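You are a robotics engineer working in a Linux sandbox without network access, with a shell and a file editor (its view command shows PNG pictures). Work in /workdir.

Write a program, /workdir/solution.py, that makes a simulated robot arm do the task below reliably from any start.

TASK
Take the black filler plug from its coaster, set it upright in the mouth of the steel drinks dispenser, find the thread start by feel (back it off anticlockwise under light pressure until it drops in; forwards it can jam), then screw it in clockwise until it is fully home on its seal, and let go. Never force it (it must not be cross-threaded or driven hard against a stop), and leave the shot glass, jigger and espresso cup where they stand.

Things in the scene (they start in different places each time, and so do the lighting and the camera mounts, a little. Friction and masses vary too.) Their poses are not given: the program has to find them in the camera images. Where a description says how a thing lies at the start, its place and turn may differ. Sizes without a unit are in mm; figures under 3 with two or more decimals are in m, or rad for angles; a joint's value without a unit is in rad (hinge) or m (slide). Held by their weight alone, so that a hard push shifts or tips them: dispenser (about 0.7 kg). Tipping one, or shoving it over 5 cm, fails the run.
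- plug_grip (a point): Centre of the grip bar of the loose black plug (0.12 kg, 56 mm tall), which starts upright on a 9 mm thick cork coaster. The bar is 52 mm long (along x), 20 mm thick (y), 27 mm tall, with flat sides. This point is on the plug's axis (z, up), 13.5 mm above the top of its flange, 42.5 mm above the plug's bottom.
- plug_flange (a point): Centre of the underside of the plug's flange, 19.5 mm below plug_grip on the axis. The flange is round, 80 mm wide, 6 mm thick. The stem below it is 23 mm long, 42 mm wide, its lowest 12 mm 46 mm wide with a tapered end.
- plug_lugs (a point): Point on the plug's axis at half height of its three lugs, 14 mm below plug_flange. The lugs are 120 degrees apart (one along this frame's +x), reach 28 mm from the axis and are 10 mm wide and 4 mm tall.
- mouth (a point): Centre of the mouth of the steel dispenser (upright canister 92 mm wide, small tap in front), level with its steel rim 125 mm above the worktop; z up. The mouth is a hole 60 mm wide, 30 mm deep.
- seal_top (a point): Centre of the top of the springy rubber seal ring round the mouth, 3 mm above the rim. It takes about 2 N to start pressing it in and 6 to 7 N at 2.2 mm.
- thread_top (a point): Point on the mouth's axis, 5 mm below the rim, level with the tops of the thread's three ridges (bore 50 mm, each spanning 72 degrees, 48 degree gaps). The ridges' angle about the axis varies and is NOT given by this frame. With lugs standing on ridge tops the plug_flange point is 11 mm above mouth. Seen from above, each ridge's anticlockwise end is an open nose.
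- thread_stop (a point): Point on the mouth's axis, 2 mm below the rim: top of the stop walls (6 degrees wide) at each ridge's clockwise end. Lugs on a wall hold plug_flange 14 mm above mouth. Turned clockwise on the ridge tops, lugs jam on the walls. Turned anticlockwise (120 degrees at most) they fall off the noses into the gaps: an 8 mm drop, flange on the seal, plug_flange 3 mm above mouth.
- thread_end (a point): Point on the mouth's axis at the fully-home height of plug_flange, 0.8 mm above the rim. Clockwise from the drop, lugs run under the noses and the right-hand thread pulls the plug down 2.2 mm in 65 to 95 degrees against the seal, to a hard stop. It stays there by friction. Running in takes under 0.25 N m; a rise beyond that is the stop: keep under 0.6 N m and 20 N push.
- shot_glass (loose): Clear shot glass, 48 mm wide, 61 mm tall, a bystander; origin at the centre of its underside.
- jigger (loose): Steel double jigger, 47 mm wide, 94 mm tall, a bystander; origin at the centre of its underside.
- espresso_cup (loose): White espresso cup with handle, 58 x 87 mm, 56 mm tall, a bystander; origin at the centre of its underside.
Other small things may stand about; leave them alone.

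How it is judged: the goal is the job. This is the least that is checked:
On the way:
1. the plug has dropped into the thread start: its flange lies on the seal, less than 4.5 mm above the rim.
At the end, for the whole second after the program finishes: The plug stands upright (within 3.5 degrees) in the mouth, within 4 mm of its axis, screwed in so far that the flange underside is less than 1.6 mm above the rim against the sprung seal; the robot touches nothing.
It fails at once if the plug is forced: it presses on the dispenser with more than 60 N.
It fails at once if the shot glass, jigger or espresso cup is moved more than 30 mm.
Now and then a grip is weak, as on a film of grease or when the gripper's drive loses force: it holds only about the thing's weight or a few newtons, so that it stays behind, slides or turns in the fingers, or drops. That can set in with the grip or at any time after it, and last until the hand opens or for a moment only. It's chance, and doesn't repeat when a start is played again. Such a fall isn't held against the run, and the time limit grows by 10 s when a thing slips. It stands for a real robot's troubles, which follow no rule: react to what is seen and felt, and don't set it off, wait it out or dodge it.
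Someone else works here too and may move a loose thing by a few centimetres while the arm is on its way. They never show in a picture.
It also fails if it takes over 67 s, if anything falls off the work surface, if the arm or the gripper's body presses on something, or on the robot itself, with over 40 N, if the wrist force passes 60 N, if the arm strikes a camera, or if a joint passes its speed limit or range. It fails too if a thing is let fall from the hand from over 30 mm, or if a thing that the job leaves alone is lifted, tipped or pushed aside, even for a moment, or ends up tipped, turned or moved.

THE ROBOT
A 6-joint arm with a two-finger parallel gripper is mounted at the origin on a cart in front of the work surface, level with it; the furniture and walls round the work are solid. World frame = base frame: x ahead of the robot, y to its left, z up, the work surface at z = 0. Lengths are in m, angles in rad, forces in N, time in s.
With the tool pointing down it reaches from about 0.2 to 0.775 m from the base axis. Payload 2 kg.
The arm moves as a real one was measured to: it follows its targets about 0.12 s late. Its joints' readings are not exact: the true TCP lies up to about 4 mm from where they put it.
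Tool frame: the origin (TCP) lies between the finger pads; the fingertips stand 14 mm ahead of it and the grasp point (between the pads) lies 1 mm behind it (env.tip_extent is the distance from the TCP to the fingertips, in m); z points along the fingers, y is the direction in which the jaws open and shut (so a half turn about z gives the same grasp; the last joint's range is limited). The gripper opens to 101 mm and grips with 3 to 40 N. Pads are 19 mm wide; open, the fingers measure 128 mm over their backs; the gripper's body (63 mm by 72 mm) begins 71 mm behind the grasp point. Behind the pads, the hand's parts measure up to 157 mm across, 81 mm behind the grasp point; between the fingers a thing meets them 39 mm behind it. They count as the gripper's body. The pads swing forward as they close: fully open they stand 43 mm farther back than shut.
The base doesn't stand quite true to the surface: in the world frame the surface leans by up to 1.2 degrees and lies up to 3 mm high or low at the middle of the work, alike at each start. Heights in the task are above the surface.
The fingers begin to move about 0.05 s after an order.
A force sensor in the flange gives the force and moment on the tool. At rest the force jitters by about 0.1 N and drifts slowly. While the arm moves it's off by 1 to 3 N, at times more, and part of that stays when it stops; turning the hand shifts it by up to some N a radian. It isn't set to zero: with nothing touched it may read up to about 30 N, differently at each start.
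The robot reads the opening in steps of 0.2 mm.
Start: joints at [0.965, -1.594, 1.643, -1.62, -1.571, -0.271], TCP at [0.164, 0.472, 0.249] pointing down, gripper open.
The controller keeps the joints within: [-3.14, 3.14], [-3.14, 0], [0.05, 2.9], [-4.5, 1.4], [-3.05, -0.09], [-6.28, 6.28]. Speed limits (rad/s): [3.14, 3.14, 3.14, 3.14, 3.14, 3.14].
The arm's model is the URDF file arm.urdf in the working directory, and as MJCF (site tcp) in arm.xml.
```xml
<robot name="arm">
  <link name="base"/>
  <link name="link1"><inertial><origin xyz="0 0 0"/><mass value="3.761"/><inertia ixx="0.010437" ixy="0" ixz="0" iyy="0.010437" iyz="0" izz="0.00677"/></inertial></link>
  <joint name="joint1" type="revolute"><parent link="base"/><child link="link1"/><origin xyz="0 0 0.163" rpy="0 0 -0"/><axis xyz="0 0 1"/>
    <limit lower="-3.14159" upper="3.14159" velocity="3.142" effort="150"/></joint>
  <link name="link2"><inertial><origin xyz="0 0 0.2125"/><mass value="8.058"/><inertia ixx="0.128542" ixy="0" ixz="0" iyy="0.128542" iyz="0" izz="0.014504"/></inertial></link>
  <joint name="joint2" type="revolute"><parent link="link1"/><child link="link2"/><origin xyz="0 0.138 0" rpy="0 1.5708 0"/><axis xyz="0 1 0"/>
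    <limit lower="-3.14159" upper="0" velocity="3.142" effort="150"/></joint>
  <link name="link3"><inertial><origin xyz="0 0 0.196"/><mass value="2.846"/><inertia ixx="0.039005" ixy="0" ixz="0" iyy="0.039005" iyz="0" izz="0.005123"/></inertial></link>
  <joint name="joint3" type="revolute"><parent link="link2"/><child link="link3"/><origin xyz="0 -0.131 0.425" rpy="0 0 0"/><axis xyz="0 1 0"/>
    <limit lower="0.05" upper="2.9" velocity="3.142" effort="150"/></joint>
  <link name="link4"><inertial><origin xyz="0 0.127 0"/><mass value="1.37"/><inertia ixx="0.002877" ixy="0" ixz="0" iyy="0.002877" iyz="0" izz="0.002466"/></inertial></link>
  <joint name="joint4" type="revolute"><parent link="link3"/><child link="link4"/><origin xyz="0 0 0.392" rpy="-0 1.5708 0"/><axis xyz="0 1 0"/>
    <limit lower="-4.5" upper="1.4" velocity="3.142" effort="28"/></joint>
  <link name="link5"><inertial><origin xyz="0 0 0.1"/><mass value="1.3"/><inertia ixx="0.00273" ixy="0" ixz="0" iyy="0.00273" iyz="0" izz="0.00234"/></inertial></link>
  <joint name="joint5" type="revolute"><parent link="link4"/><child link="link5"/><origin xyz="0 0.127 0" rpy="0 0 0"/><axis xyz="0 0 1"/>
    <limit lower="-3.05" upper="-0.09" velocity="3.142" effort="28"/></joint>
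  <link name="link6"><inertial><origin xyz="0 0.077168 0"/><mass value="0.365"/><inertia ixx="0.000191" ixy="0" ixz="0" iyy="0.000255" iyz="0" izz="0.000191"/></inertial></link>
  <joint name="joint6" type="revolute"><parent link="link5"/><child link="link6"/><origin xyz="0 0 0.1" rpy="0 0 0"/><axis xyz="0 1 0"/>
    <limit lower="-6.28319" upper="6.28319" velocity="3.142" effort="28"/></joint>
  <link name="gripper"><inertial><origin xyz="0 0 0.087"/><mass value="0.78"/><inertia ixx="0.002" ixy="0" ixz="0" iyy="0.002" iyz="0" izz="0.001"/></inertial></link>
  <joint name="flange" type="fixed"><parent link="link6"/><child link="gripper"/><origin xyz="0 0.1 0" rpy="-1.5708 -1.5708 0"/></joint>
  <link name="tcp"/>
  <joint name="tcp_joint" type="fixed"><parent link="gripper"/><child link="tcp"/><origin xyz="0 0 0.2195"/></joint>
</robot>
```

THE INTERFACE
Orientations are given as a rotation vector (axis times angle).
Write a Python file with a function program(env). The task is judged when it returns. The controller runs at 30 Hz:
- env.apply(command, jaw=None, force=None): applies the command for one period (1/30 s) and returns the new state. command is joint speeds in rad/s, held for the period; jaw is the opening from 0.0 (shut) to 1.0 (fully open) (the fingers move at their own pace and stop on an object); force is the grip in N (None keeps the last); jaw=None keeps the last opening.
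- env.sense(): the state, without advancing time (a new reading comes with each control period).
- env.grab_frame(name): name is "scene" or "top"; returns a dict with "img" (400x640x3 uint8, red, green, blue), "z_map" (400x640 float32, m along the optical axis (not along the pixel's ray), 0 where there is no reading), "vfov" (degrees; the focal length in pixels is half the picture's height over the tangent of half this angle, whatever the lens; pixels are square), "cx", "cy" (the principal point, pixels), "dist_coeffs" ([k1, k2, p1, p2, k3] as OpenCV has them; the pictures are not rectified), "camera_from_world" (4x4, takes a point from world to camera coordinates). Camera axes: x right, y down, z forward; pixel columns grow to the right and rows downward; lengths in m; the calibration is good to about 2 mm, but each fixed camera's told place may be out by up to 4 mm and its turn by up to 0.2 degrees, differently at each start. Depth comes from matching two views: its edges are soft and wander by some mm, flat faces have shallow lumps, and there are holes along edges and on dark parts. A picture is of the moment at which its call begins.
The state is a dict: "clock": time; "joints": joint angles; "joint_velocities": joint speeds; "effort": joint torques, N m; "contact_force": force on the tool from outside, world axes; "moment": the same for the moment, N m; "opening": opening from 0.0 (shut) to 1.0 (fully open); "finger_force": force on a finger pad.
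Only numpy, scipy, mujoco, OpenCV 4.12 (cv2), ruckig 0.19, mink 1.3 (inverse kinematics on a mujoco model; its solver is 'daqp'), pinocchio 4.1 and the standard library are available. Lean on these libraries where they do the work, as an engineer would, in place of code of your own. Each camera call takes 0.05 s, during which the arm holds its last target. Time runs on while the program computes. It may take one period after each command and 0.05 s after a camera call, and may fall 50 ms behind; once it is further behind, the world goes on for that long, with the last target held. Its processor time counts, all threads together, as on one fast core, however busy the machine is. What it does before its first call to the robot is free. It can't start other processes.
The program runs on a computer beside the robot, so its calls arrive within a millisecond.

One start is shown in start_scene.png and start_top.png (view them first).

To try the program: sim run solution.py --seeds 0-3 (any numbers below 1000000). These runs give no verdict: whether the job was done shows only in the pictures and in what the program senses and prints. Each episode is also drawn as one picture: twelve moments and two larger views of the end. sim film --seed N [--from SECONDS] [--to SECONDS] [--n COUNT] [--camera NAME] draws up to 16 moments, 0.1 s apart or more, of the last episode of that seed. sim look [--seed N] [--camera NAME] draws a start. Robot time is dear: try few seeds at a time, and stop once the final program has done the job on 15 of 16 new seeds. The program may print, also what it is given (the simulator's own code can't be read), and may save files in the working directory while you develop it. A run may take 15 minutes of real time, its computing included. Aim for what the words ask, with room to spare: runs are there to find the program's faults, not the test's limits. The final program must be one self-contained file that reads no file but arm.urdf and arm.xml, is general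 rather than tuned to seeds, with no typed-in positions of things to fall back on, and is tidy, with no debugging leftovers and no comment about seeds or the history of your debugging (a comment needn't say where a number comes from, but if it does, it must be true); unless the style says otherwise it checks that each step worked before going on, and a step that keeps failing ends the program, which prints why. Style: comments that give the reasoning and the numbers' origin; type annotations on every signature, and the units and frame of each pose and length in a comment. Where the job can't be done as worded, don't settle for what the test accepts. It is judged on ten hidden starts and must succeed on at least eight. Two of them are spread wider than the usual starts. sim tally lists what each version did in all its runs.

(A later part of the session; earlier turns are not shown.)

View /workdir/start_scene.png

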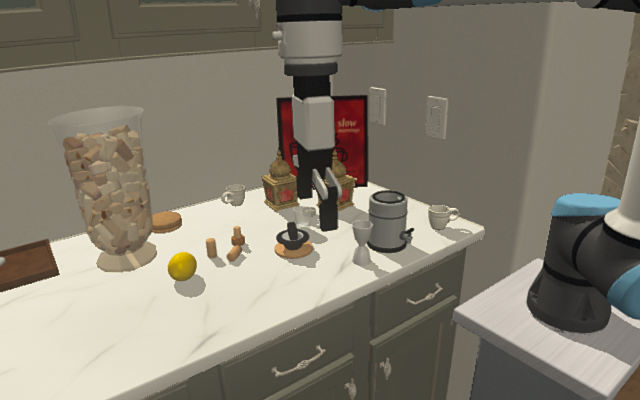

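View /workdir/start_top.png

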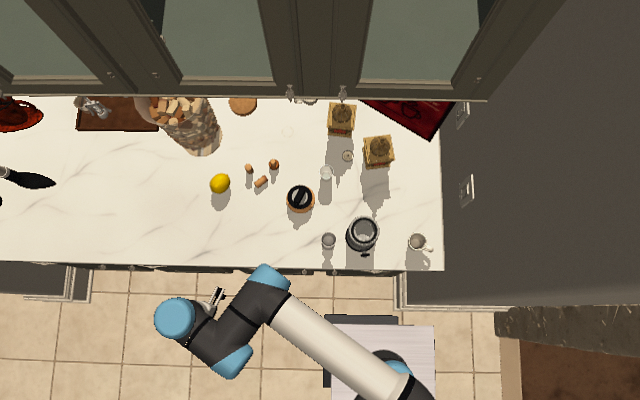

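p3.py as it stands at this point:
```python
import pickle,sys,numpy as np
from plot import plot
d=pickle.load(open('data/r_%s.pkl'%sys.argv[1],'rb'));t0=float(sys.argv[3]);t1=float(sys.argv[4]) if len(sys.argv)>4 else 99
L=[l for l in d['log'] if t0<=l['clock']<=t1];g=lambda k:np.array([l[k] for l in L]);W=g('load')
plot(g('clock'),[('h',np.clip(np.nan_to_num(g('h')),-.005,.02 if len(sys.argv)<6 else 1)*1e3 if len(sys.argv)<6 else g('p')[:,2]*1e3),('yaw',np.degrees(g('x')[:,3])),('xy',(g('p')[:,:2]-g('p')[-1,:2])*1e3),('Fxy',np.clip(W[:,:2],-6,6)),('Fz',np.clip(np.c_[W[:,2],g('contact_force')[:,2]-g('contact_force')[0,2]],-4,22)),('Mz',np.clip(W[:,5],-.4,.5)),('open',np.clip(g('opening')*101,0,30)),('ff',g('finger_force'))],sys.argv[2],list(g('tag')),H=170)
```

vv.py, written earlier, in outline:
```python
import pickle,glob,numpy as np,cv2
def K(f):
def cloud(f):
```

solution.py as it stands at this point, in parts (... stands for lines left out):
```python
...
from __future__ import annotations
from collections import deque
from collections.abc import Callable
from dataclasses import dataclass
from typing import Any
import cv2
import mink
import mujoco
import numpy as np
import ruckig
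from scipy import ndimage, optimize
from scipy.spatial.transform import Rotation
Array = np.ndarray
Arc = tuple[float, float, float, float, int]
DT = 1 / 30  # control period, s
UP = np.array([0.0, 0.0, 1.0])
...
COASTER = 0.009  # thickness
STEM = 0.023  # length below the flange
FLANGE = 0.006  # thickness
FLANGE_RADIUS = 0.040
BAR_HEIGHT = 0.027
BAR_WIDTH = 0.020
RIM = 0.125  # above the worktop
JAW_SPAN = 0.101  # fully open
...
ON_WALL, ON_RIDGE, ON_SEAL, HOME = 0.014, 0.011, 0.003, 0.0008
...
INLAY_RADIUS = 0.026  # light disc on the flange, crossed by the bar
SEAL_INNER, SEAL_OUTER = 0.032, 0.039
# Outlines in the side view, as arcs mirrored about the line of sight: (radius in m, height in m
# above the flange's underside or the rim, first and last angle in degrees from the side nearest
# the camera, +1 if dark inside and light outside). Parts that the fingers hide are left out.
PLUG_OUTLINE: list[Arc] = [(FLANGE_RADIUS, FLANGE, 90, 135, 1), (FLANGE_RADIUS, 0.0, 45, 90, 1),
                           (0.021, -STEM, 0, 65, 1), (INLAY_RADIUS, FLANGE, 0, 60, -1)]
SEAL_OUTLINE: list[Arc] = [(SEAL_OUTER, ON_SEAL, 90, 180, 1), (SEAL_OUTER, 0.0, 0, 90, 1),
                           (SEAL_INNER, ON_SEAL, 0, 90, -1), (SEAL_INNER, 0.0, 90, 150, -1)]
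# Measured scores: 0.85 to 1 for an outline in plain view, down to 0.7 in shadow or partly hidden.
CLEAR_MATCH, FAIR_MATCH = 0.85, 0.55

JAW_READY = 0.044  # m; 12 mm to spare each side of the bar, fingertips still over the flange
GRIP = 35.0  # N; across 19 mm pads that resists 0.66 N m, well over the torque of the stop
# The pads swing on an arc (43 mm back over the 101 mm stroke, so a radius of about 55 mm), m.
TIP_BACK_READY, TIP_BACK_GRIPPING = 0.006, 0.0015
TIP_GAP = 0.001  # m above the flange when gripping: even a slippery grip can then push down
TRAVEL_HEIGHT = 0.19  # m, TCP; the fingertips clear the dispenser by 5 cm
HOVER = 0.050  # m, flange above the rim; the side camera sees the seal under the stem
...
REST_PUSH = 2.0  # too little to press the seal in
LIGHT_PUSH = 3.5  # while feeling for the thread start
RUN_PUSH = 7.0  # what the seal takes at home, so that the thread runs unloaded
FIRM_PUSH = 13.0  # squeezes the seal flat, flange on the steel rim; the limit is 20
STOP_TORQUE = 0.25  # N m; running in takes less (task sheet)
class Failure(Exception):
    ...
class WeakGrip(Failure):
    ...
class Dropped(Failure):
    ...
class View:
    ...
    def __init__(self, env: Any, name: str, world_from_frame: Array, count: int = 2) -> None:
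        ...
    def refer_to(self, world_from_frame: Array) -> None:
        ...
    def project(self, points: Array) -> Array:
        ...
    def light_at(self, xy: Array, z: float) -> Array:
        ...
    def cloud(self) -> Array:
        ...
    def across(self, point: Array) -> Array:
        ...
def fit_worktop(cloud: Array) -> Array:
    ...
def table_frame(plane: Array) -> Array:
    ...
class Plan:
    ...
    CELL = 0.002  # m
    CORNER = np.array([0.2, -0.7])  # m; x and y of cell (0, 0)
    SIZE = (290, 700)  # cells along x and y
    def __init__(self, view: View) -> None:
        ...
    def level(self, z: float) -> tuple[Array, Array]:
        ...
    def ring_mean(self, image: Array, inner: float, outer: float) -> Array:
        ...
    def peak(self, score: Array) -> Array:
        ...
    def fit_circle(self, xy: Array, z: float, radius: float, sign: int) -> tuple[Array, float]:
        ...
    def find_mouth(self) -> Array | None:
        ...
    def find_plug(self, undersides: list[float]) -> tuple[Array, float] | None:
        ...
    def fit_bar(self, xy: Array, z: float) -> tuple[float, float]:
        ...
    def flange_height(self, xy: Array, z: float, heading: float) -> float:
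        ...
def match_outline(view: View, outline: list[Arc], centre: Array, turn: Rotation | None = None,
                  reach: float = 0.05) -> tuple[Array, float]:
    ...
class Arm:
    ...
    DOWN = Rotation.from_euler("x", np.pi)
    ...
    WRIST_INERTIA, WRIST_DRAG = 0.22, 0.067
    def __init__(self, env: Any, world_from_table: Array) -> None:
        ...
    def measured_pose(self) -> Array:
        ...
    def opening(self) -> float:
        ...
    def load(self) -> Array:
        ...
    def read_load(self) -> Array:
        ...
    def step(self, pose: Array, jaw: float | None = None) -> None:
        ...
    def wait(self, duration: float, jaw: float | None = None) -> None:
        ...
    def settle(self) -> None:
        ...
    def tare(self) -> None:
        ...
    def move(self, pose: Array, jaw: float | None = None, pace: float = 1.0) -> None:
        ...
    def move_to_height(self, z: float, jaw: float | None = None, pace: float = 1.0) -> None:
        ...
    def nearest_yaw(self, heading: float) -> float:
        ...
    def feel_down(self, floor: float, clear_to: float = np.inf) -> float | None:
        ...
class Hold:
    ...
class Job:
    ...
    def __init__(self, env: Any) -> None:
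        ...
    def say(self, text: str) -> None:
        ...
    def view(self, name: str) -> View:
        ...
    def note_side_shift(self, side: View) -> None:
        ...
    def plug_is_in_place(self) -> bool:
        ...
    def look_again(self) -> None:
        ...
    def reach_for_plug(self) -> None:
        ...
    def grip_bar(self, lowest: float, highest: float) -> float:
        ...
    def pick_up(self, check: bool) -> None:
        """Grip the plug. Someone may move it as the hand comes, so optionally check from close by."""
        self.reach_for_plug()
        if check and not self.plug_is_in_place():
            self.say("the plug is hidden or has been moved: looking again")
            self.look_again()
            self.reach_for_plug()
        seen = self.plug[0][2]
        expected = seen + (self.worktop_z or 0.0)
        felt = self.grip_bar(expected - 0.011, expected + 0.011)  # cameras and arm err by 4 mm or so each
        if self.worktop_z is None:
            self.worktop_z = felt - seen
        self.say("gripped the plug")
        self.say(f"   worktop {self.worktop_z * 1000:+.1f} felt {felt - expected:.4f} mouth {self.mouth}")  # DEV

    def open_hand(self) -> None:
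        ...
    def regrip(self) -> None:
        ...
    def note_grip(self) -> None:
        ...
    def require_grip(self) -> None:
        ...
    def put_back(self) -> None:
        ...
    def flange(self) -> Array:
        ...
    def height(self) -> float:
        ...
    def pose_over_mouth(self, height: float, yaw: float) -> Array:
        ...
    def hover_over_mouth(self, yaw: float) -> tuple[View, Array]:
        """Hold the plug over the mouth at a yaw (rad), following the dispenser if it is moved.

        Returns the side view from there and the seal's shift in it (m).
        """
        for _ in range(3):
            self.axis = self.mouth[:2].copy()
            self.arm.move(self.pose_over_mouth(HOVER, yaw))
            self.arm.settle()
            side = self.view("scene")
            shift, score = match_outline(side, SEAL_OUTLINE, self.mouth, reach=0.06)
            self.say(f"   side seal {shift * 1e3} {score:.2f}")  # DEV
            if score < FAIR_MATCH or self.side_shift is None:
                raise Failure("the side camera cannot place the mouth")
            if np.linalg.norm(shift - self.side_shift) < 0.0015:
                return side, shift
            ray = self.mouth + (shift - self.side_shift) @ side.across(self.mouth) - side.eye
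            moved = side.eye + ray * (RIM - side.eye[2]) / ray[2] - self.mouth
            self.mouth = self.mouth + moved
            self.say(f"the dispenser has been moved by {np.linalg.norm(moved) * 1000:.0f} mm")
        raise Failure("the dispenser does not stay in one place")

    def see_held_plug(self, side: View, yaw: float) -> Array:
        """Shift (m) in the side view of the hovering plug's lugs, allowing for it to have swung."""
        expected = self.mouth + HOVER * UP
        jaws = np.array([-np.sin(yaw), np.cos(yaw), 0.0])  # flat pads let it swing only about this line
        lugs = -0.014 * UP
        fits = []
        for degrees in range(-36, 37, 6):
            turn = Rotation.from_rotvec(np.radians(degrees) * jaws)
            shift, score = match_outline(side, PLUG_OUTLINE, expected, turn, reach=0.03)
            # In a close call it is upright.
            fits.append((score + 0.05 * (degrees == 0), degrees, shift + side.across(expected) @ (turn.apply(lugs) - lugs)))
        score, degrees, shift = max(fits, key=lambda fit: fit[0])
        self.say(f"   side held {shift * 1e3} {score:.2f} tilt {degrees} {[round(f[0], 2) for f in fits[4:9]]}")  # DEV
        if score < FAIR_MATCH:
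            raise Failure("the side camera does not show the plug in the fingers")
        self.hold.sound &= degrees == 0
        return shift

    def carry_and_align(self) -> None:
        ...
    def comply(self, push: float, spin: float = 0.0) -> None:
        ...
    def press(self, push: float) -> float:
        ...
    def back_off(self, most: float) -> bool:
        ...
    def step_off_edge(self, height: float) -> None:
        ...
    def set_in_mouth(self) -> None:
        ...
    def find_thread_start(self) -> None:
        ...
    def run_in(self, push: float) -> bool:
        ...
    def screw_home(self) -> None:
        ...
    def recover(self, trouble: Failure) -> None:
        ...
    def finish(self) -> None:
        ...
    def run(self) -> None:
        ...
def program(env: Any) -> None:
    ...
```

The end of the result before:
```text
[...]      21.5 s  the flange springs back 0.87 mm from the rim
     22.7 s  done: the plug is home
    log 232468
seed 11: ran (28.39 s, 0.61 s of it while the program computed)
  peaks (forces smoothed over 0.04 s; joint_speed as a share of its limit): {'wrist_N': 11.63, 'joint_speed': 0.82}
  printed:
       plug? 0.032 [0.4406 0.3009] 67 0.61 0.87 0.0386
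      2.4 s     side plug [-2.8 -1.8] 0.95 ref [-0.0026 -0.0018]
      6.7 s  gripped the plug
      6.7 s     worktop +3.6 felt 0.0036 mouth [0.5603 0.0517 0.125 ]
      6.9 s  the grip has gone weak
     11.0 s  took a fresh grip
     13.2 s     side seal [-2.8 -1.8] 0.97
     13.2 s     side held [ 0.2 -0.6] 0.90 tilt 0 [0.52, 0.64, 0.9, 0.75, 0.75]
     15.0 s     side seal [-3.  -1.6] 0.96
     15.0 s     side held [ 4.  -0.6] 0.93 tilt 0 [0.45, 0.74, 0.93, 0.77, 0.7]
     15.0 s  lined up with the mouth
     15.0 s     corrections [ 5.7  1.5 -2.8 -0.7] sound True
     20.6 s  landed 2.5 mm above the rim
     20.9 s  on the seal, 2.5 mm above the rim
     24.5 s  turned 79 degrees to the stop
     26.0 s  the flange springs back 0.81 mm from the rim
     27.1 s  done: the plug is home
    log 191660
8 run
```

```bash
cd /workdir; python - <<'E'
s=open('solution.py').read()
s=s.replace('''# Measured scores: 0.85 to 1 for an outline in plain view, down to 0.7 in shadow or partly hidden.
CLEAR_MATCH, FAIR_MATCH = 0.85, 0.55''','''# Measured scores: 0.8 to 1 for an outline in plain view, down to 0.65 in shadow or partly hidden.
CLEAR_MATCH, FAIR_MATCH = 0.78, 0.55''')
s=s.replace('''            if score < FAIR_MATCH or self.side_shift is None:
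                raise Failure("the side camera cannot place the mouth")
''','''            if score < FAIR_MATCH:
                raise Failure("the side camera does not show the mouth")
            if self.side_shift is None:  # hidden until now, so there is only the top camera's word
                self.side_shift = shift
''')
s=s.replace('''        if check and not self.plug_is_in_place():''','''        if not self.plug_is_in_place() and check:''')
open('solution.py','w').write(s)
E
cat > inj.py <<'E'

_o2=program
def program(env):
    S=dict(t=None,done=False,job=None)
    class P:
        tip_extent=env.tip_extent
        def sense(s):return env.sense()
        def grab_frame(s,n):return env.grab_frame(n)
        def apply(s,c,jaw=None,force=None):
            t=env.sense()['clock']
            if S['t'] is not None and t>S['t'] and not S['done']:
                if jaw is not None and jaw>.3:S['done']=True
                elif MODE[0]=='drop':
                    if t<S['t']+.25:jaw=.23
                    else:jaw=0;S['done']=True
                elif MODE[0]=='weak':force=3
            return env.apply(c,jaw=jaw,force=force)
    def hook(name):
        f=getattr(Job,name)
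        def g(self,*a,**k):
            if S['t'] is None:
                S['t']=env.sense()['clock']+MODE[2];print('INJECT',MODE,S['t'])
                if MODE[0]=='off':self.axis=self.axis+MODE[3]
                if MODE[0]=='plugoff':self.plug=(self.plug[0]+MODE[3],self.plug[1])
                if MODE[0]=='short':
                    while self.turned<np.radians(MODE[3]):
                        self.comply(7,-.5);self.turned-=self.arm.velocity[3]*DT
                    return True
            return f(self,*a,**k)
        setattr(Job,name,g)
    hook(MODE[1])
    _o2(P())
E
cat > gi.sh <<'E'
(cat solution.py wrap.py inj.py; echo "MODE=$2") > inj_$1.py; sim run inj_$1.py --seeds $1 | grep -v "side seal\|side held\|worktop"; rm inj_$1.py
E
bash gi.sh 12 "('drop','hover_over_mouth',.6)"; bash gi.sh 13 "('drop','see_held_plug',.3)";  bash gi.sh 14 "('off','set_in_mouth',0,[.004,.002])"; bash gi.sh 15 "('off','set_in_mouth',0,[-.004,.009])"; bash gi.sh 16 "('short','run_in',0,35)"; bash gi.sh 17 "('weak','run_in',2.2)"
```

```text
seed 12: ran (32.06 s, 3.81 s of it while the program computed)
  peaks (forces smoothed over 0.04 s; joint_speed as a share of its limit): {'wrist_N': 9.77, 'joint_speed': 0.46}
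  printed:
       plug? 0.032 [0.5235 0.1813] 110 0.62 0.98 0.0382
      2.5 s     side plug [ 2.6 -0.4] 0.90 ref [0.003  0.0006]
      7.5 s  gripped the plug
    INJECT ('drop', 'hover_over_mouth', 0.6) 8.9
      9.3 s  the plug has left the fingers
       plug? 0.023 [ 0.7343 -0.1989] 12 0.2 0.78 0.0693
       plug? 0.032 [ 0.7307 -0.2009] 13 0.26 0.64 0.0689
       plug? 0.128 [0.5012 0.3567] 35 0.33 0.53 0.146
       plug? 0.136 [0.4995 0.3558] 40 0.33 0.53 0.146
       plug? 0.151 [0.4963 0.354 ] 31 0.33 0.54 0.146
       plug? 0.023 [ 0.7485 -0.1841] 13 0.14 0.39 0.0184
       plug? 0.032 [ 0.7455 -0.1825] 12 0.12 0.41 0.0249
       plug? 0.128 [0.5011 0.3567] 34 0.33 0.53 0.149
       plug? 0.136 [0.4995 0.3558] 40 0.33 0.53 0.149
       plug? 0.151 [0.4963 0.354 ] 31 0.33 0.54 0.149
     13.1 s  no upright plug is to be seen
       plug? 0.023 [ 0.7373 -0.2057] 12 0.23 0.52 0.073
       plug? 0.032 [ 0.734  -0.2032] 12 0.22 0.53 0.073
       plug? 0.128 [0.5012 0.3567] 34 0.33 0.53 0.1439
       plug? 0.136 [0.4995 0.3557] 39 0.33 0.53 0.1439
       plug? 0.151 [0.4963 0.354 ] 29 0.33 0.54 0.1439
       plug? 0.023 [ 0.7503 -0.1869] 12 0.12 0.47 0.0348
       plug? 0.032 [ 0.7364 -0.2059] 12 0.28 0.41 0.0782
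       plug? 0.128 [0.5012 0.3566] 35 0.33 0.53 0.1433
       plug? 0.136 [0.4994 0.3558] 40 0.33 0.53 0.1433
       plug? 0.151 [0.4963 0.354 ] 32 0.33 0.54 0.1433
     17.0 s  no upright plug is to be seen
       plug? 0.023 [ 0.738  -0.2045] 13 0.29 0.58 0.0729
       plug? 0.032 [ 0.7453 -0.1825] 12 0.14 0.41 0.0256
       plug? 0.128 [0.5012 0.3567] 35 0.33 0.53 0.1445
       plug? 0.136 [0.4994 0.3557] 39 0.33 0.53 0.1445
       plug? 0.151 [0.4963 0.354 ] 31 0.33 0.54 0.1441
       plug? 0.023 [ 0.7493 -0.1852] 13 0.13 0.42 0.0214
       plug? 0.032 [ 0.7346 -0.202 ] 13 0.3 0.59 0.0652
       plug? 0.128 [0.5012 0.3567] 35 0.33 0.53 0.1471
       plug? 0.136 [0.4995 0.3557] 40 0.33 0.53 0.1467
       plug? 0.151 [0.4963 0.354 ] 31 0.33 0.54 0.1456
     21.1 s  no upright plug is to be seen
       plug? 0.023 [ 0.7374 -0.2045] 12 0.3 0.58 0.0735
       plug? 0.032 [ 0.7344 -0.2022] 12 0.32 0.58 0.0735
       plug? 0.128 [0.5012 0.3565] 35 0.34 0.53 0.1549
       plug? 0.136 [0.4995 0.3556] 39 0.34 0.54 0.1549
       plug? 0.151 [0.4963 0.354 ] 30 0.33 0.53 0.1549
       plug? 0.023 [ 0.7492 -0.1836] 12 0.14 0.38 0.0103
       plug? 0.032 [ 0.7304 -0.2004] 12 0.3 0.66 0.0706
       plug? 0.128 [0.5011 0.3565] 35 0.34 0.53 0.1478
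       plug? 0.136 [0.4995 0.3556] 40 0.34 0.54 0.1478
       plug? 0.151 [0.4962 0.3539] 32 0.33 0.54 0.1466
     25.1 s  no upright plug is to be seen
       plug? 0.023 [ 0.7502 -0.1839] 12 0.16 0.39 0.0173
       plug? 0.032 [ 0.7353 -0.203 ] 12 0.3 0.55 0.0717
       plug? 0.128 [0.5012 0.3565] 34 0.34 0.53 0.1565
       plug? 0.136 [0.4995 0.3556] 39 0.34 0.54 0.1565
       plug? 0.151 [0.4963 0.3539] 30 0.33 0.54 0.1565
       plug? 0.023 [ 0.74   -0.2056] 12 0.31 0.53 0.07
       plug? 0.032 [ 0.7317 -0.2033] 12 0.26 0.53 0.0703
       plug? 0.128 [0.5012 0.3567] 35 0.33 0.53 0.1473
       plug? 0.136 [0.4995 0.3557] 39 0.33 0.53 0.1469
       plug? 0.151 [0.4962 0.354 ] 33 0.33 0.54 0.1464
     29.1 s  no upright plug is to be seen
    Stopped: too many setbacks, the last: no upright plug is to be seen
    log 182305
seed 12 drawn, picture: /workdir/pics/film_27_12.png
1 run
seed 13: ran (43.24 s, 1.23 s of it while the program computed)
  peaks (forces smoothed over 0.04 s; joint_speed as a share of its limit): {'wrist_N': 12.34, 'joint_speed': 0.7}; upsets: ['dispenser was moved 32 mm at 1.2 s']
  printed:
       plug? 0.032 [0.5469 0.1516] 72 0.59 0.96 0.0403
      2.6 s     side plug [  2.  -17.6] 0.37 ref [0.0038 0.0002]
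      2.6 s  the plug is hidden or has been moved: looking again
       plug? 0.023 [0.549  0.1514] 70 0.59 0.96 0.0383
       plug? 0.032 [0.5469 0.1515] 72 0.59 0.96 0.0384
     11.9 s  gripped the plug
    INJECT ('drop', 'see_held_plug', 0.3) 14.4083
     14.8 s  the plug has left the fingers
       plug? 0.023 [ 0.1917 -0.3612] 13 0.21 0.45 -0.7742
       plug? 0.032 [ 0.1916 -0.3575] 13 0.19 0.46 -0.7706
       plug? 0.128 [0.4435 0.2219] 84 0.64 0.97 0.1346
       plug? 0.136 [0.4422 0.2217] 84 0.66 0.97 0.1346
       plug? 0.151 [0.4397 0.2213] 45 0.66 0.97 0.1346
     18.1 s     side plug [3.6 0.8] 0.70 ref [0.0036 0.0002]
     23.1 s  gripped the plug
     26.3 s  lined up with the mouth
     26.3 s     corrections [-1.8  1.4 -1.8  0.5] sound True
     30.4 s  landed 13.8 mm above the rim
     35.9 s  on the seal, 2.1 mm above the rim
     39.4 s  turned 77 degrees to the stop
     40.8 s  the flange springs back 0.88 mm from the rim
     41.9 s  done: the plug is home
    log 213666
seed 13 drawn, picture: /workdir/pics/film_28_13.png
1 run
seed 14: ran (29.82 s, 0.6 s of it while the program computed)
  peaks (forces smoothed over 0.04 s; joint_speed as a share of its limit): {'wrist_N': 12.27, 'joint_speed': 0.82}
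  printed:
       plug? 0.032 [0.5938 0.1678] 84 0.62 0.96 0.0386
      2.7 s     side plug [ 0.2 -1.6] 0.81 ref [ 0.0002 -0.002 ]
      7.5 s  gripped the plug
     11.5 s  lined up with the mouth
     11.5 s     corrections [-0.  -1.5 -4.4 -3.1] sound False
    INJECT ('off', 'set_in_mouth', 0, [0.004, 0.002]) 11.7833
     14.9 s  the grip has gone weak
     18.8 s  took a fresh grip
     22.5 s  on the seal, 2.7 mm above the rim
     25.9 s  turned 75 degrees to the stop
     27.4 s  the flange springs back 0.92 mm from the rim
     28.5 s  done: the plug is home
    log 202199
seed 14 drawn, picture: /workdir/pics/film_29_14.png
1 run
seed 15: ran (33.98 s, 0.53 s of it while the program computed)
  peaks (forces smoothed over 0.04 s; joint_speed as a share of its limit): {'wrist_N': 12.07, 'joint_speed': 0.63}
  printed:
       plug? 0.032 [0.4274 0.3343] 70 0.63 0.97 0.0363
      2.3 s     side plug [ 6.  -0.4] 0.97 ref [0.006  0.0004]
      6.8 s  gripped the plug
     10.9 s  lined up with the mouth
     10.9 s     corrections [ 3.5 -3.2  4.1 -0.1] sound True
    INJECT ('off', 'set_in_mouth', 0, [-0.004, 0.009]) 11.15
     13.8 s  landed 21.2 mm above the rim
     14.0 s     contact [-0.8945 21.3892]
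     16.5 s  landed 16.4 mm above the rim
     18.4 s     contact [-2.0798 31.0275]
     20.5 s  landed 15.9 mm above the rim
     22.4 s     contact [-22.6999  12.1032]
     26.1 s  landed 2.6 mm above the rim
     26.4 s  on the seal, 2.6 mm above the rim
     30.2 s  turned 83 degrees to the stop
     31.6 s  the flange springs back 0.84 mm from the rim
     32.7 s  done: the plug is home
    log 179818
seed 15 drawn, picture: /workdir/pics/film_30_15.png
1 run
seed 16: ran (36.05 s, 0.6 s of it while the program computed)
  peaks (forces smoothed over 0.04 s; joint_speed as a share of its limit): {'wrist_N': 12.3, 'joint_speed': 0.82}; upsets: ['dispenser was moved 20 mm at 1.0 s']
  printed:
       plug? 0.032 [0.5613 0.102 ] 98 0.59 0.96 0.0371
      2.6 s     side plug [-4.8  2.4] 0.95 ref [-0.0052  0.0008]
      7.0 s  gripped the plug
      9.5 s  the dispenser has been moved by 21 mm
     12.3 s  lined up with the mouth
     12.3 s     corrections [4.1 3.9 1.1 0.5] sound True
     17.7 s  landed 3.4 mm above the rim
     17.9 s  on the seal, 3.3 mm above the rim
    INJECT ('short', 'run_in', 0, 35) 17.9167
     19.2 s  turned 36 degrees to the stop
     23.1 s  the flange springs back 2.70 mm from the rim
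     24.2 s  turned 59 degrees to the stop
     26.2 s  the flange springs back 2.04 mm from the rim
     26.2 s  the thread does not hold the plug down
     28.9 s  took a fresh grip
     32.1 s  turned 81 degrees to the stop
     33.6 s  the flange springs back 0.89 mm from the rim
     34.8 s  done: the plug is home
    log 187146
seed 16 drawn, picture: /workdir/pics/film_31_16.png
1 run
seed 17: ran (32.22 s, 0.51 s of it while the program computed)
  peaks (forces smoothed over 0.04 s; joint_speed as a share of its limit): {'wrist_N': 12.86, 'joint_speed': 0.82}
  printed:
       plug? 0.032 [0.4218 0.4238] 64 0.64 0.9 0.0368
      2.3 s     side plug [-3.8 -3.8] 0.95 ref [-0.0046 -0.0016]
      6.7 s  gripped the plug
     10.9 s  lined up with the mouth
     10.9 s     corrections [ 3.   0.5 -1.2  1.1] sound True
     15.0 s  landed 14.8 mm above the rim
     19.0 s     contact [ 42.7273 -13.1833]
     20.8 s  landed 1.7 mm above the rim
     21.0 s  on the seal, 1.7 mm above the rim
    INJECT ('weak', 'run_in', 2.2) 23.1917
     23.3 s  the grip has gone weak
     25.8 s  took a fresh grip
     28.6 s  turned 73 degrees to the stop
     29.8 s  the flange springs back 0.89 mm from the rim
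     30.9 s  done: the plug is home
    log 209971
seed 17 drawn, picture: /workdir/pics/film_32_17.png
1 run
```

```bash
cd /workdir; python p3.py 187146 pics/a.png 17; python p3.py 209971 pics/b.png 12
```

View /workdir/pics/a.png

View /workdir/pics/b.png

View /workdir/pics/film_27_12.png

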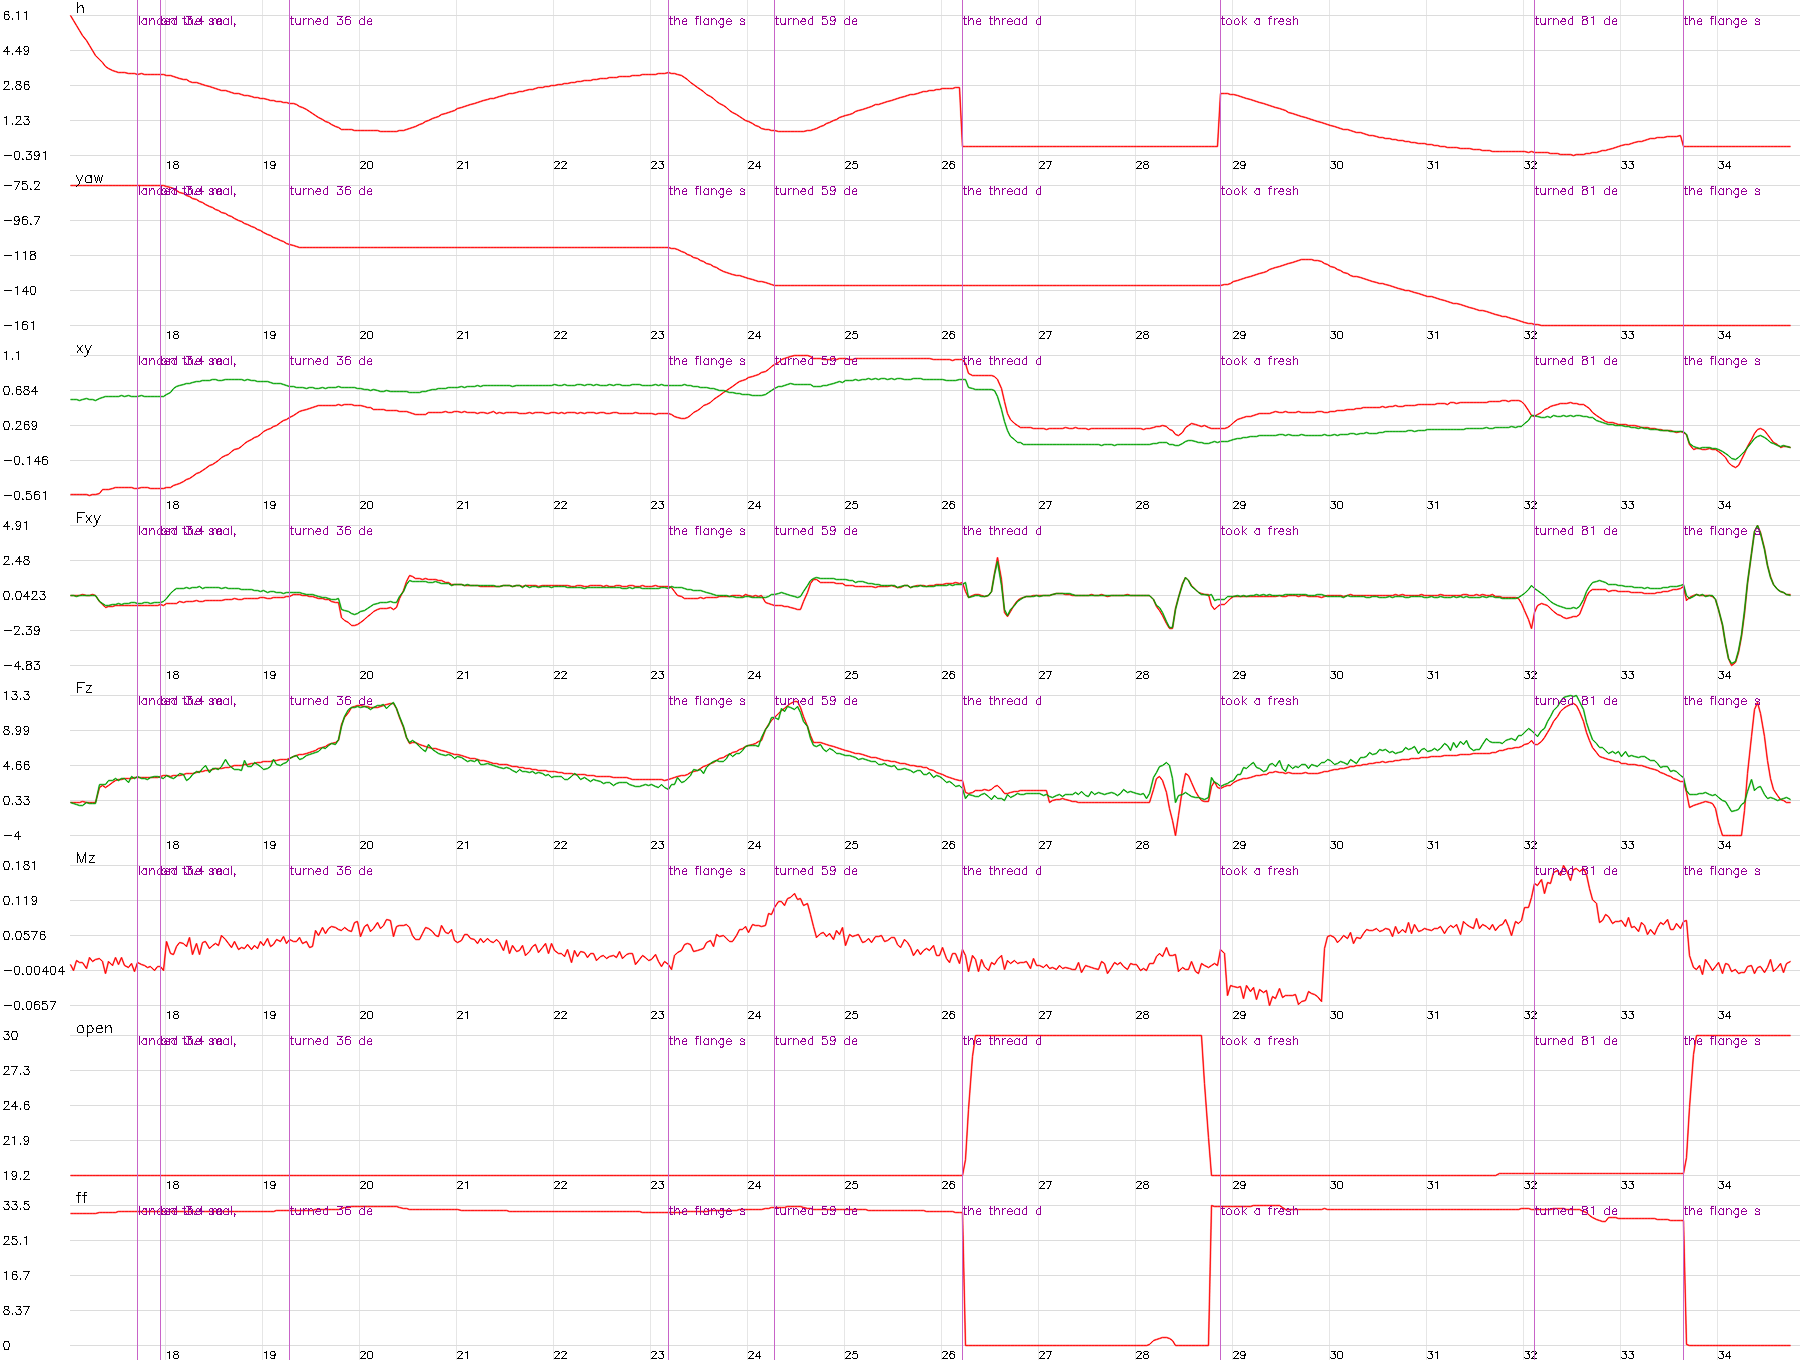

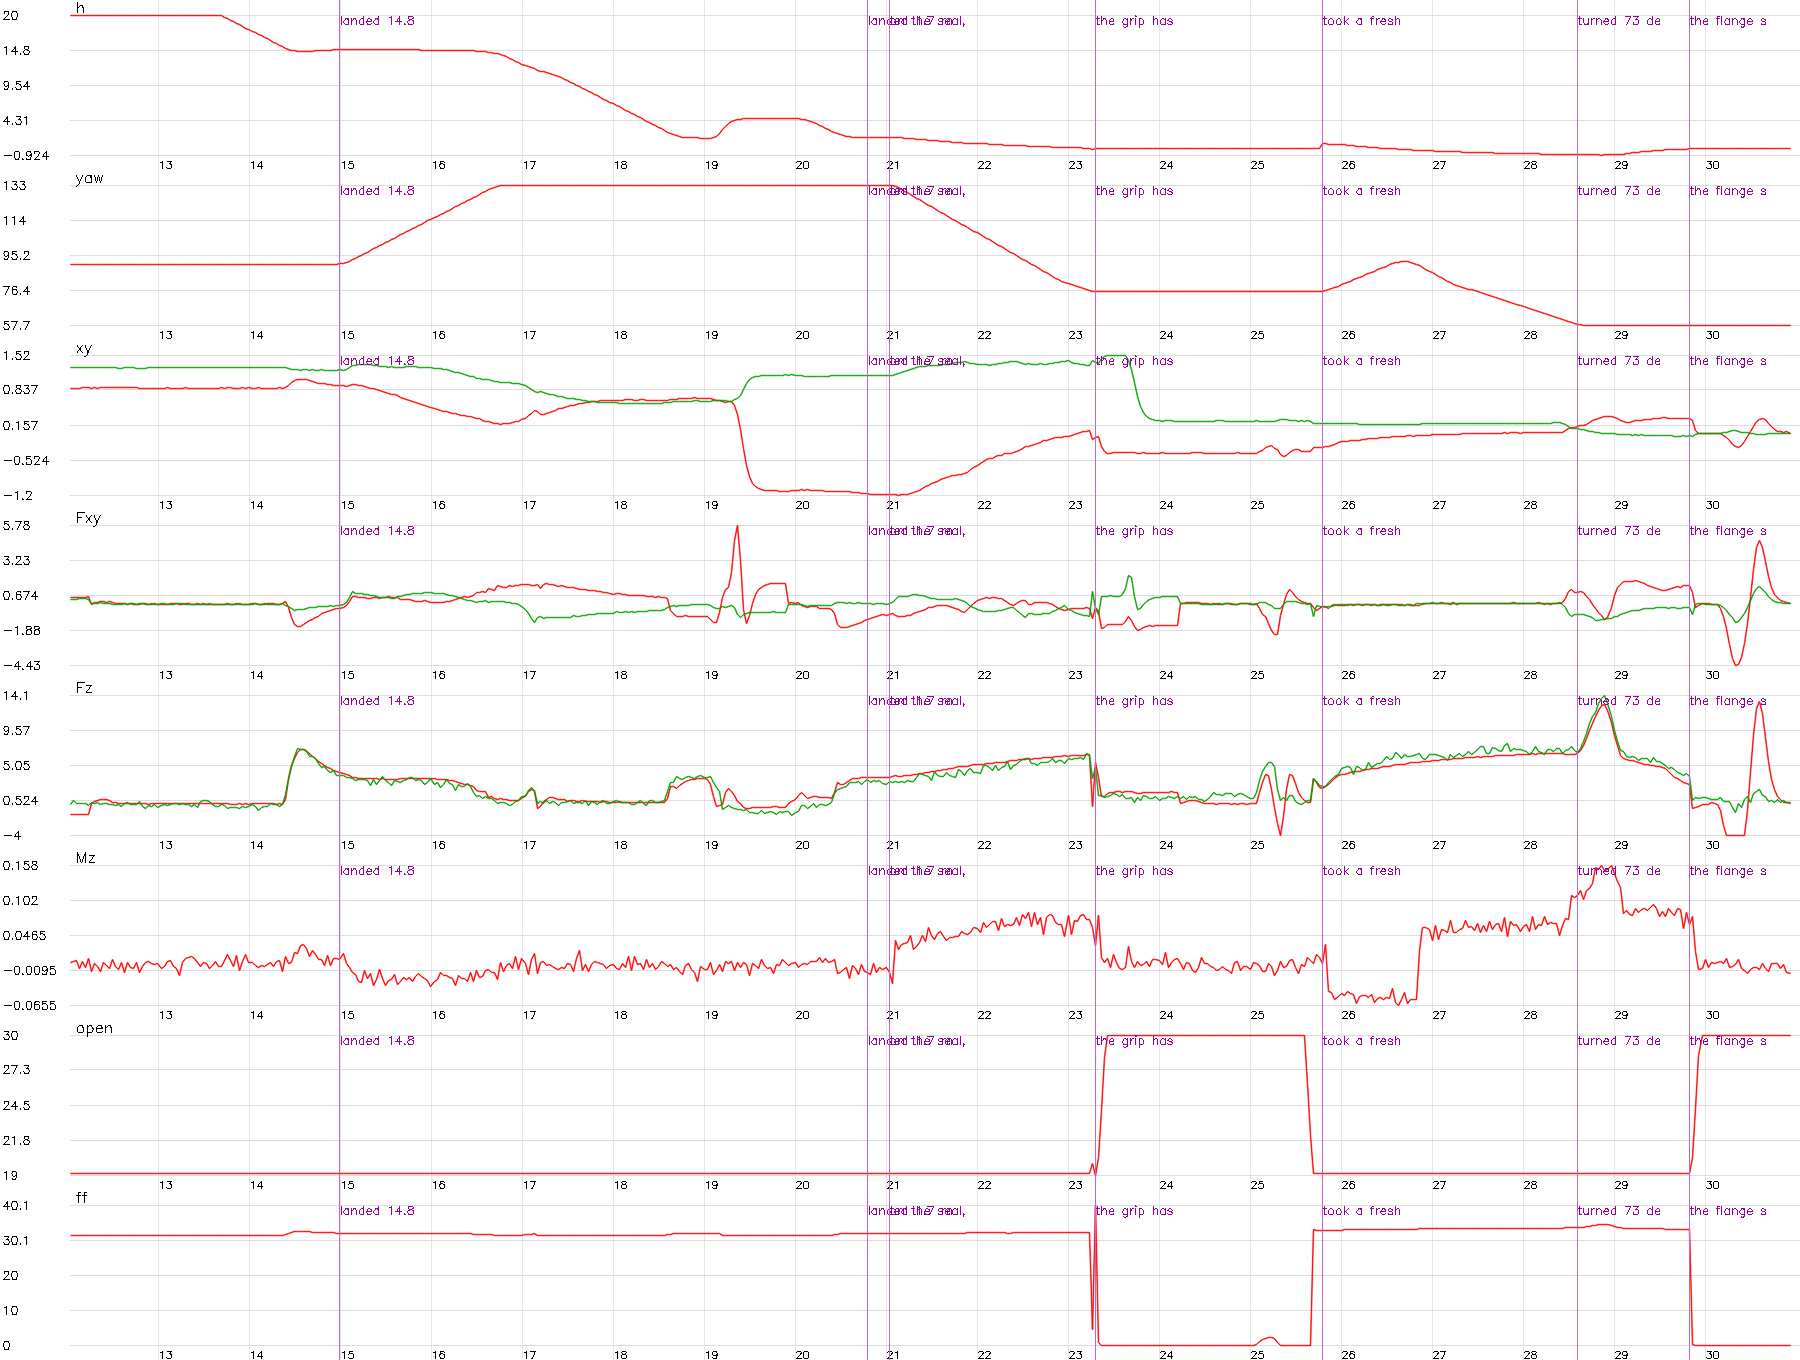

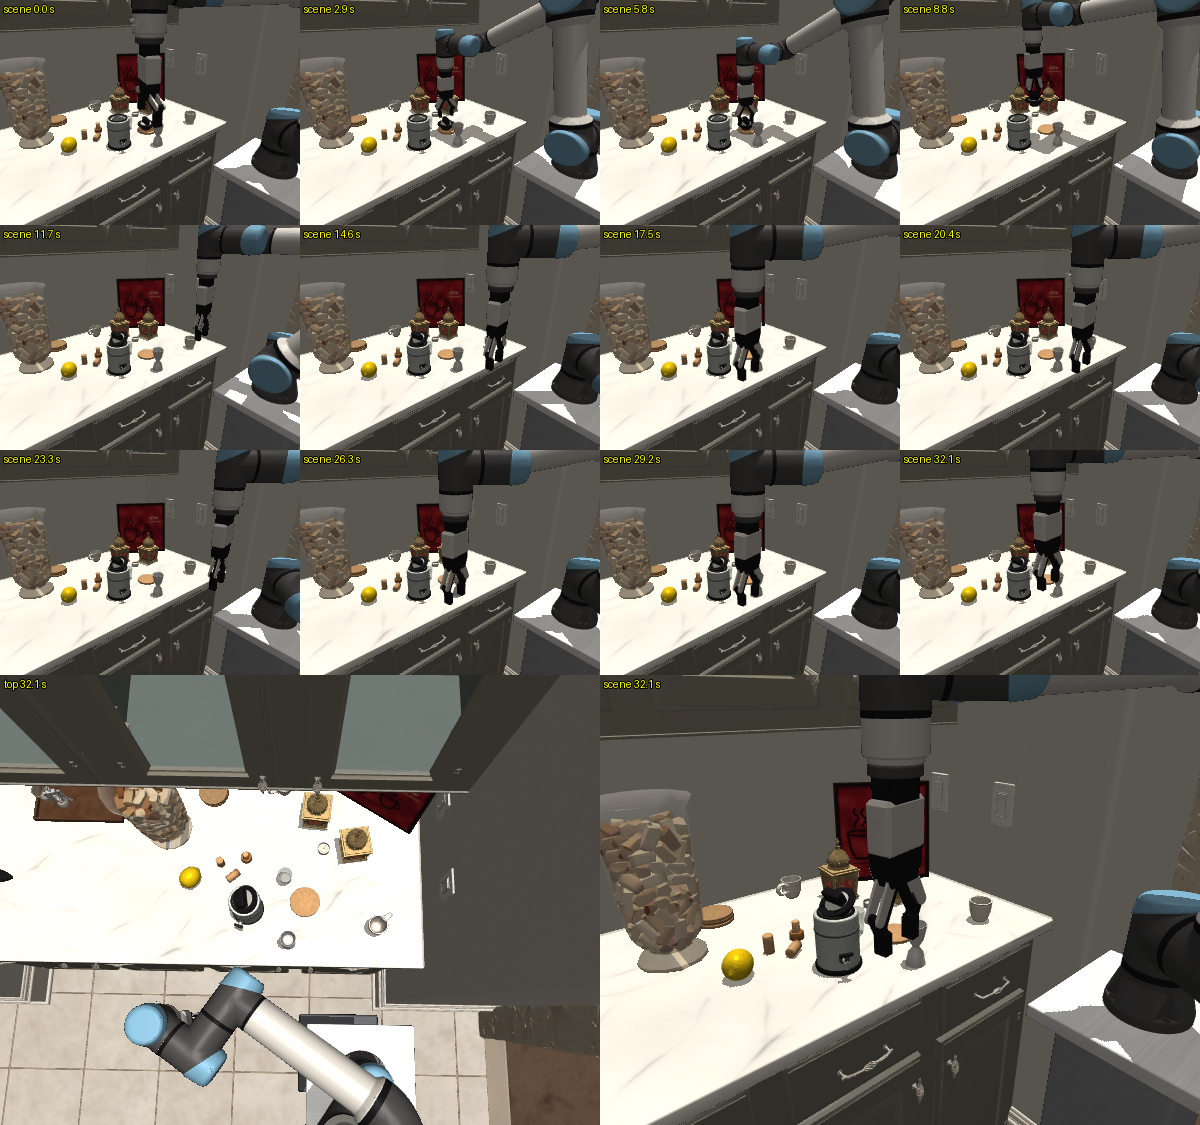

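```bash
cd /workdir; cat > t4.py <<'E'
import pickle,glob,numpy as np,cv2
from vv import cloud,D
np.set_printoptions(precision=3,suppress=True,linewidth=200)
P=np.vstack([cloud(d[c][k]).reshape(-1,3) for d in D[:4] for c in('top',) for k in (0,)]);P=P[np.isfinite(P[:,0])]
Q=P[(P[:,2]>.4)&(P[:,2]<.62)&(P[:,0]>.5)]
for y in np.arange(-.12,.5,.03):
    q=Q[abs(Q[:,1]-y)<.015];k=q[:,0]<np.percentile(q[:,0],2);print('%.2f'%y,q[k].mean(0),q[:,2].min().round(3))
Q=P[(P[:,2]>.35)&(P[:,2]<.55)&(P[:,0]<.5)&(P[:,0]>.25)&(P[:,1]<-.1)];print(np.percentile(Q[:,1],[5,50,95]))
d=pickle.load(open('data/r_182305.pkl','rb'));t,n,f=[x for x in d['frames'] if x[1]=='top'][2];f['z_map']=f['z_map'].astype('f4');W=cloud(f);im=f['img'].astype(int)
m=((im[...,2]-im[...,0]>35)&np.isfinite(W[...,0])).astype('u1');n,l,st,ce=cv2.connectedComponentsWithStats(m)
for k in range(1,n):
    if st[k,4]>200:p=W[l==k];print(ce[k],np.percentile(p,1,0),np.percentile(p,99,0))
print([l['p'] for l in d['log'] if abs(l['clock']-t)<.2][-1])
f=[x for x in d['frames'] if x[1]=='top'][2][2];h=W[...,2];u,v=262,217
c=cv2.applyColorMap(np.clip(np.nan_to_num(h-.11)/.07*255,0,255).astype('u1'),cv2.COLORMAP_TURBO)
cv2.imwrite('pics/a.png',np.hstack([cv2.resize(x[v-30:v+30,u-30:u+30],None,fx=10,fy=10,interpolation=0) for x in(f['img'][...,::-1],c)]))
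E
python t4.py; bash gi.sh 1 "('drop','hover_over_mouth',.35)" | grep -v "plug?"; bash gi.sh 4 "('drop','hover_over_mouth',.6)"| grep -v "plug?"
```

View /workdir/pics/a.png

```text
-0.12 [ 0.668 -0.111  0.575] 0.403
-0.09 [ 0.668 -0.091  0.594] 0.421
-0.06 [ 0.67  -0.061  0.554] 0.404
-0.03 [ 0.668 -0.031  0.539] 0.4
0.00 [ 0.67  -0.001  0.538] 0.408
0.03 [0.671 0.029 0.538] 0.409
0.06 [0.671 0.06  0.548] 0.428
0.09 [0.671 0.092 0.543] 0.424
0.12 [0.67  0.12  0.534] 0.423
0.15 [0.648 0.163 0.571] 0.424
0.18 [0.645 0.17  0.57 ] 0.419
0.21 [0.675 0.197 0.579] 0.41
0.24 [0.684 0.254 0.556] 0.429
0.27 [0.645 0.281 0.572] 0.425
0.30 [0.644 0.289 0.567] 0.418
0.33 [0.669 0.333 0.537] 0.417
0.36 [0.669 0.358 0.538] 0.415
0.39 [0.67  0.391 0.537] 0.413
0.42 [0.671 0.418 0.534] 0.421
0.45 [0.671 0.449 0.536] 0.412
0.48 [0.671 0.481 0.53 ] 0.425
[-0.193 -0.189 -0.183]
[265.438 278.731] [0.227 0.275 0.484] [0.269 0.347 0.549]
[181.323 317.45 ] [0.131 0.443 0.534] [0.197 0.51  0.568]
[234.519 356.247] [0.056 0.34  0.423] [0.115 0.401 0.55 ]
[ 0.165  0.467  0.194  0.234  0.    -0.   ]
seed 1: ran (29.31 s, 2.06 s of it while the program computed)
  peaks (forces smoothed over 0.04 s; joint_speed as a share of its limit): {'wrist_N': 9.03, 'joint_speed': 0.78}
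  printed:
      2.8 s     side plug [-0.2 -3. ] 0.97 ref [ 0.0014 -0.003 ]
      6.7 s  gripped the plug
    INJECT ('drop', 'hover_over_mouth', 0.35) 7.9167
      8.3 s  the plug has left the fingers
     12.0 s  no upright plug is to be seen
     15.7 s  no upright plug is to be seen
     19.3 s  no upright plug is to be seen
     22.8 s  no upright plug is to be seen
     26.5 s  no upright plug is to be seen
    Stopped: too many setbacks, the last: no upright plug is to be seen
    log 199591
seed 1 drawn, picture: /workdir/pics/film_33_1.png
1 run
seed 4: ran (30.02 s, 2.08 s of it while the program computed)
  peaks (forces smoothed over 0.04 s; joint_speed as a share of its limit): {'wrist_N': 8.47, 'joint_speed': 0.53}
  printed:
      2.4 s     side plug [-2.8 -3. ] 0.93 ref [-0.0048 -0.0026]
      7.0 s  gripped the plug
    INJECT ('drop', 'hover_over_mouth', 0.6) 8.3833
      8.8 s  the plug has left the fingers
     12.6 s  no upright plug is to be seen
     16.3 s  no upright plug is to be seen
     20.0 s  no upright plug is to be seen
     23.6 s  no upright plug is to be seen
     27.2 s  no upright plug is to be seen
    Stopped: too many setbacks, the last: no upright plug is to be seen
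    log 222242
seed 4 drawn, picture: /workdir/pics/film_34_4.png
1 run
```

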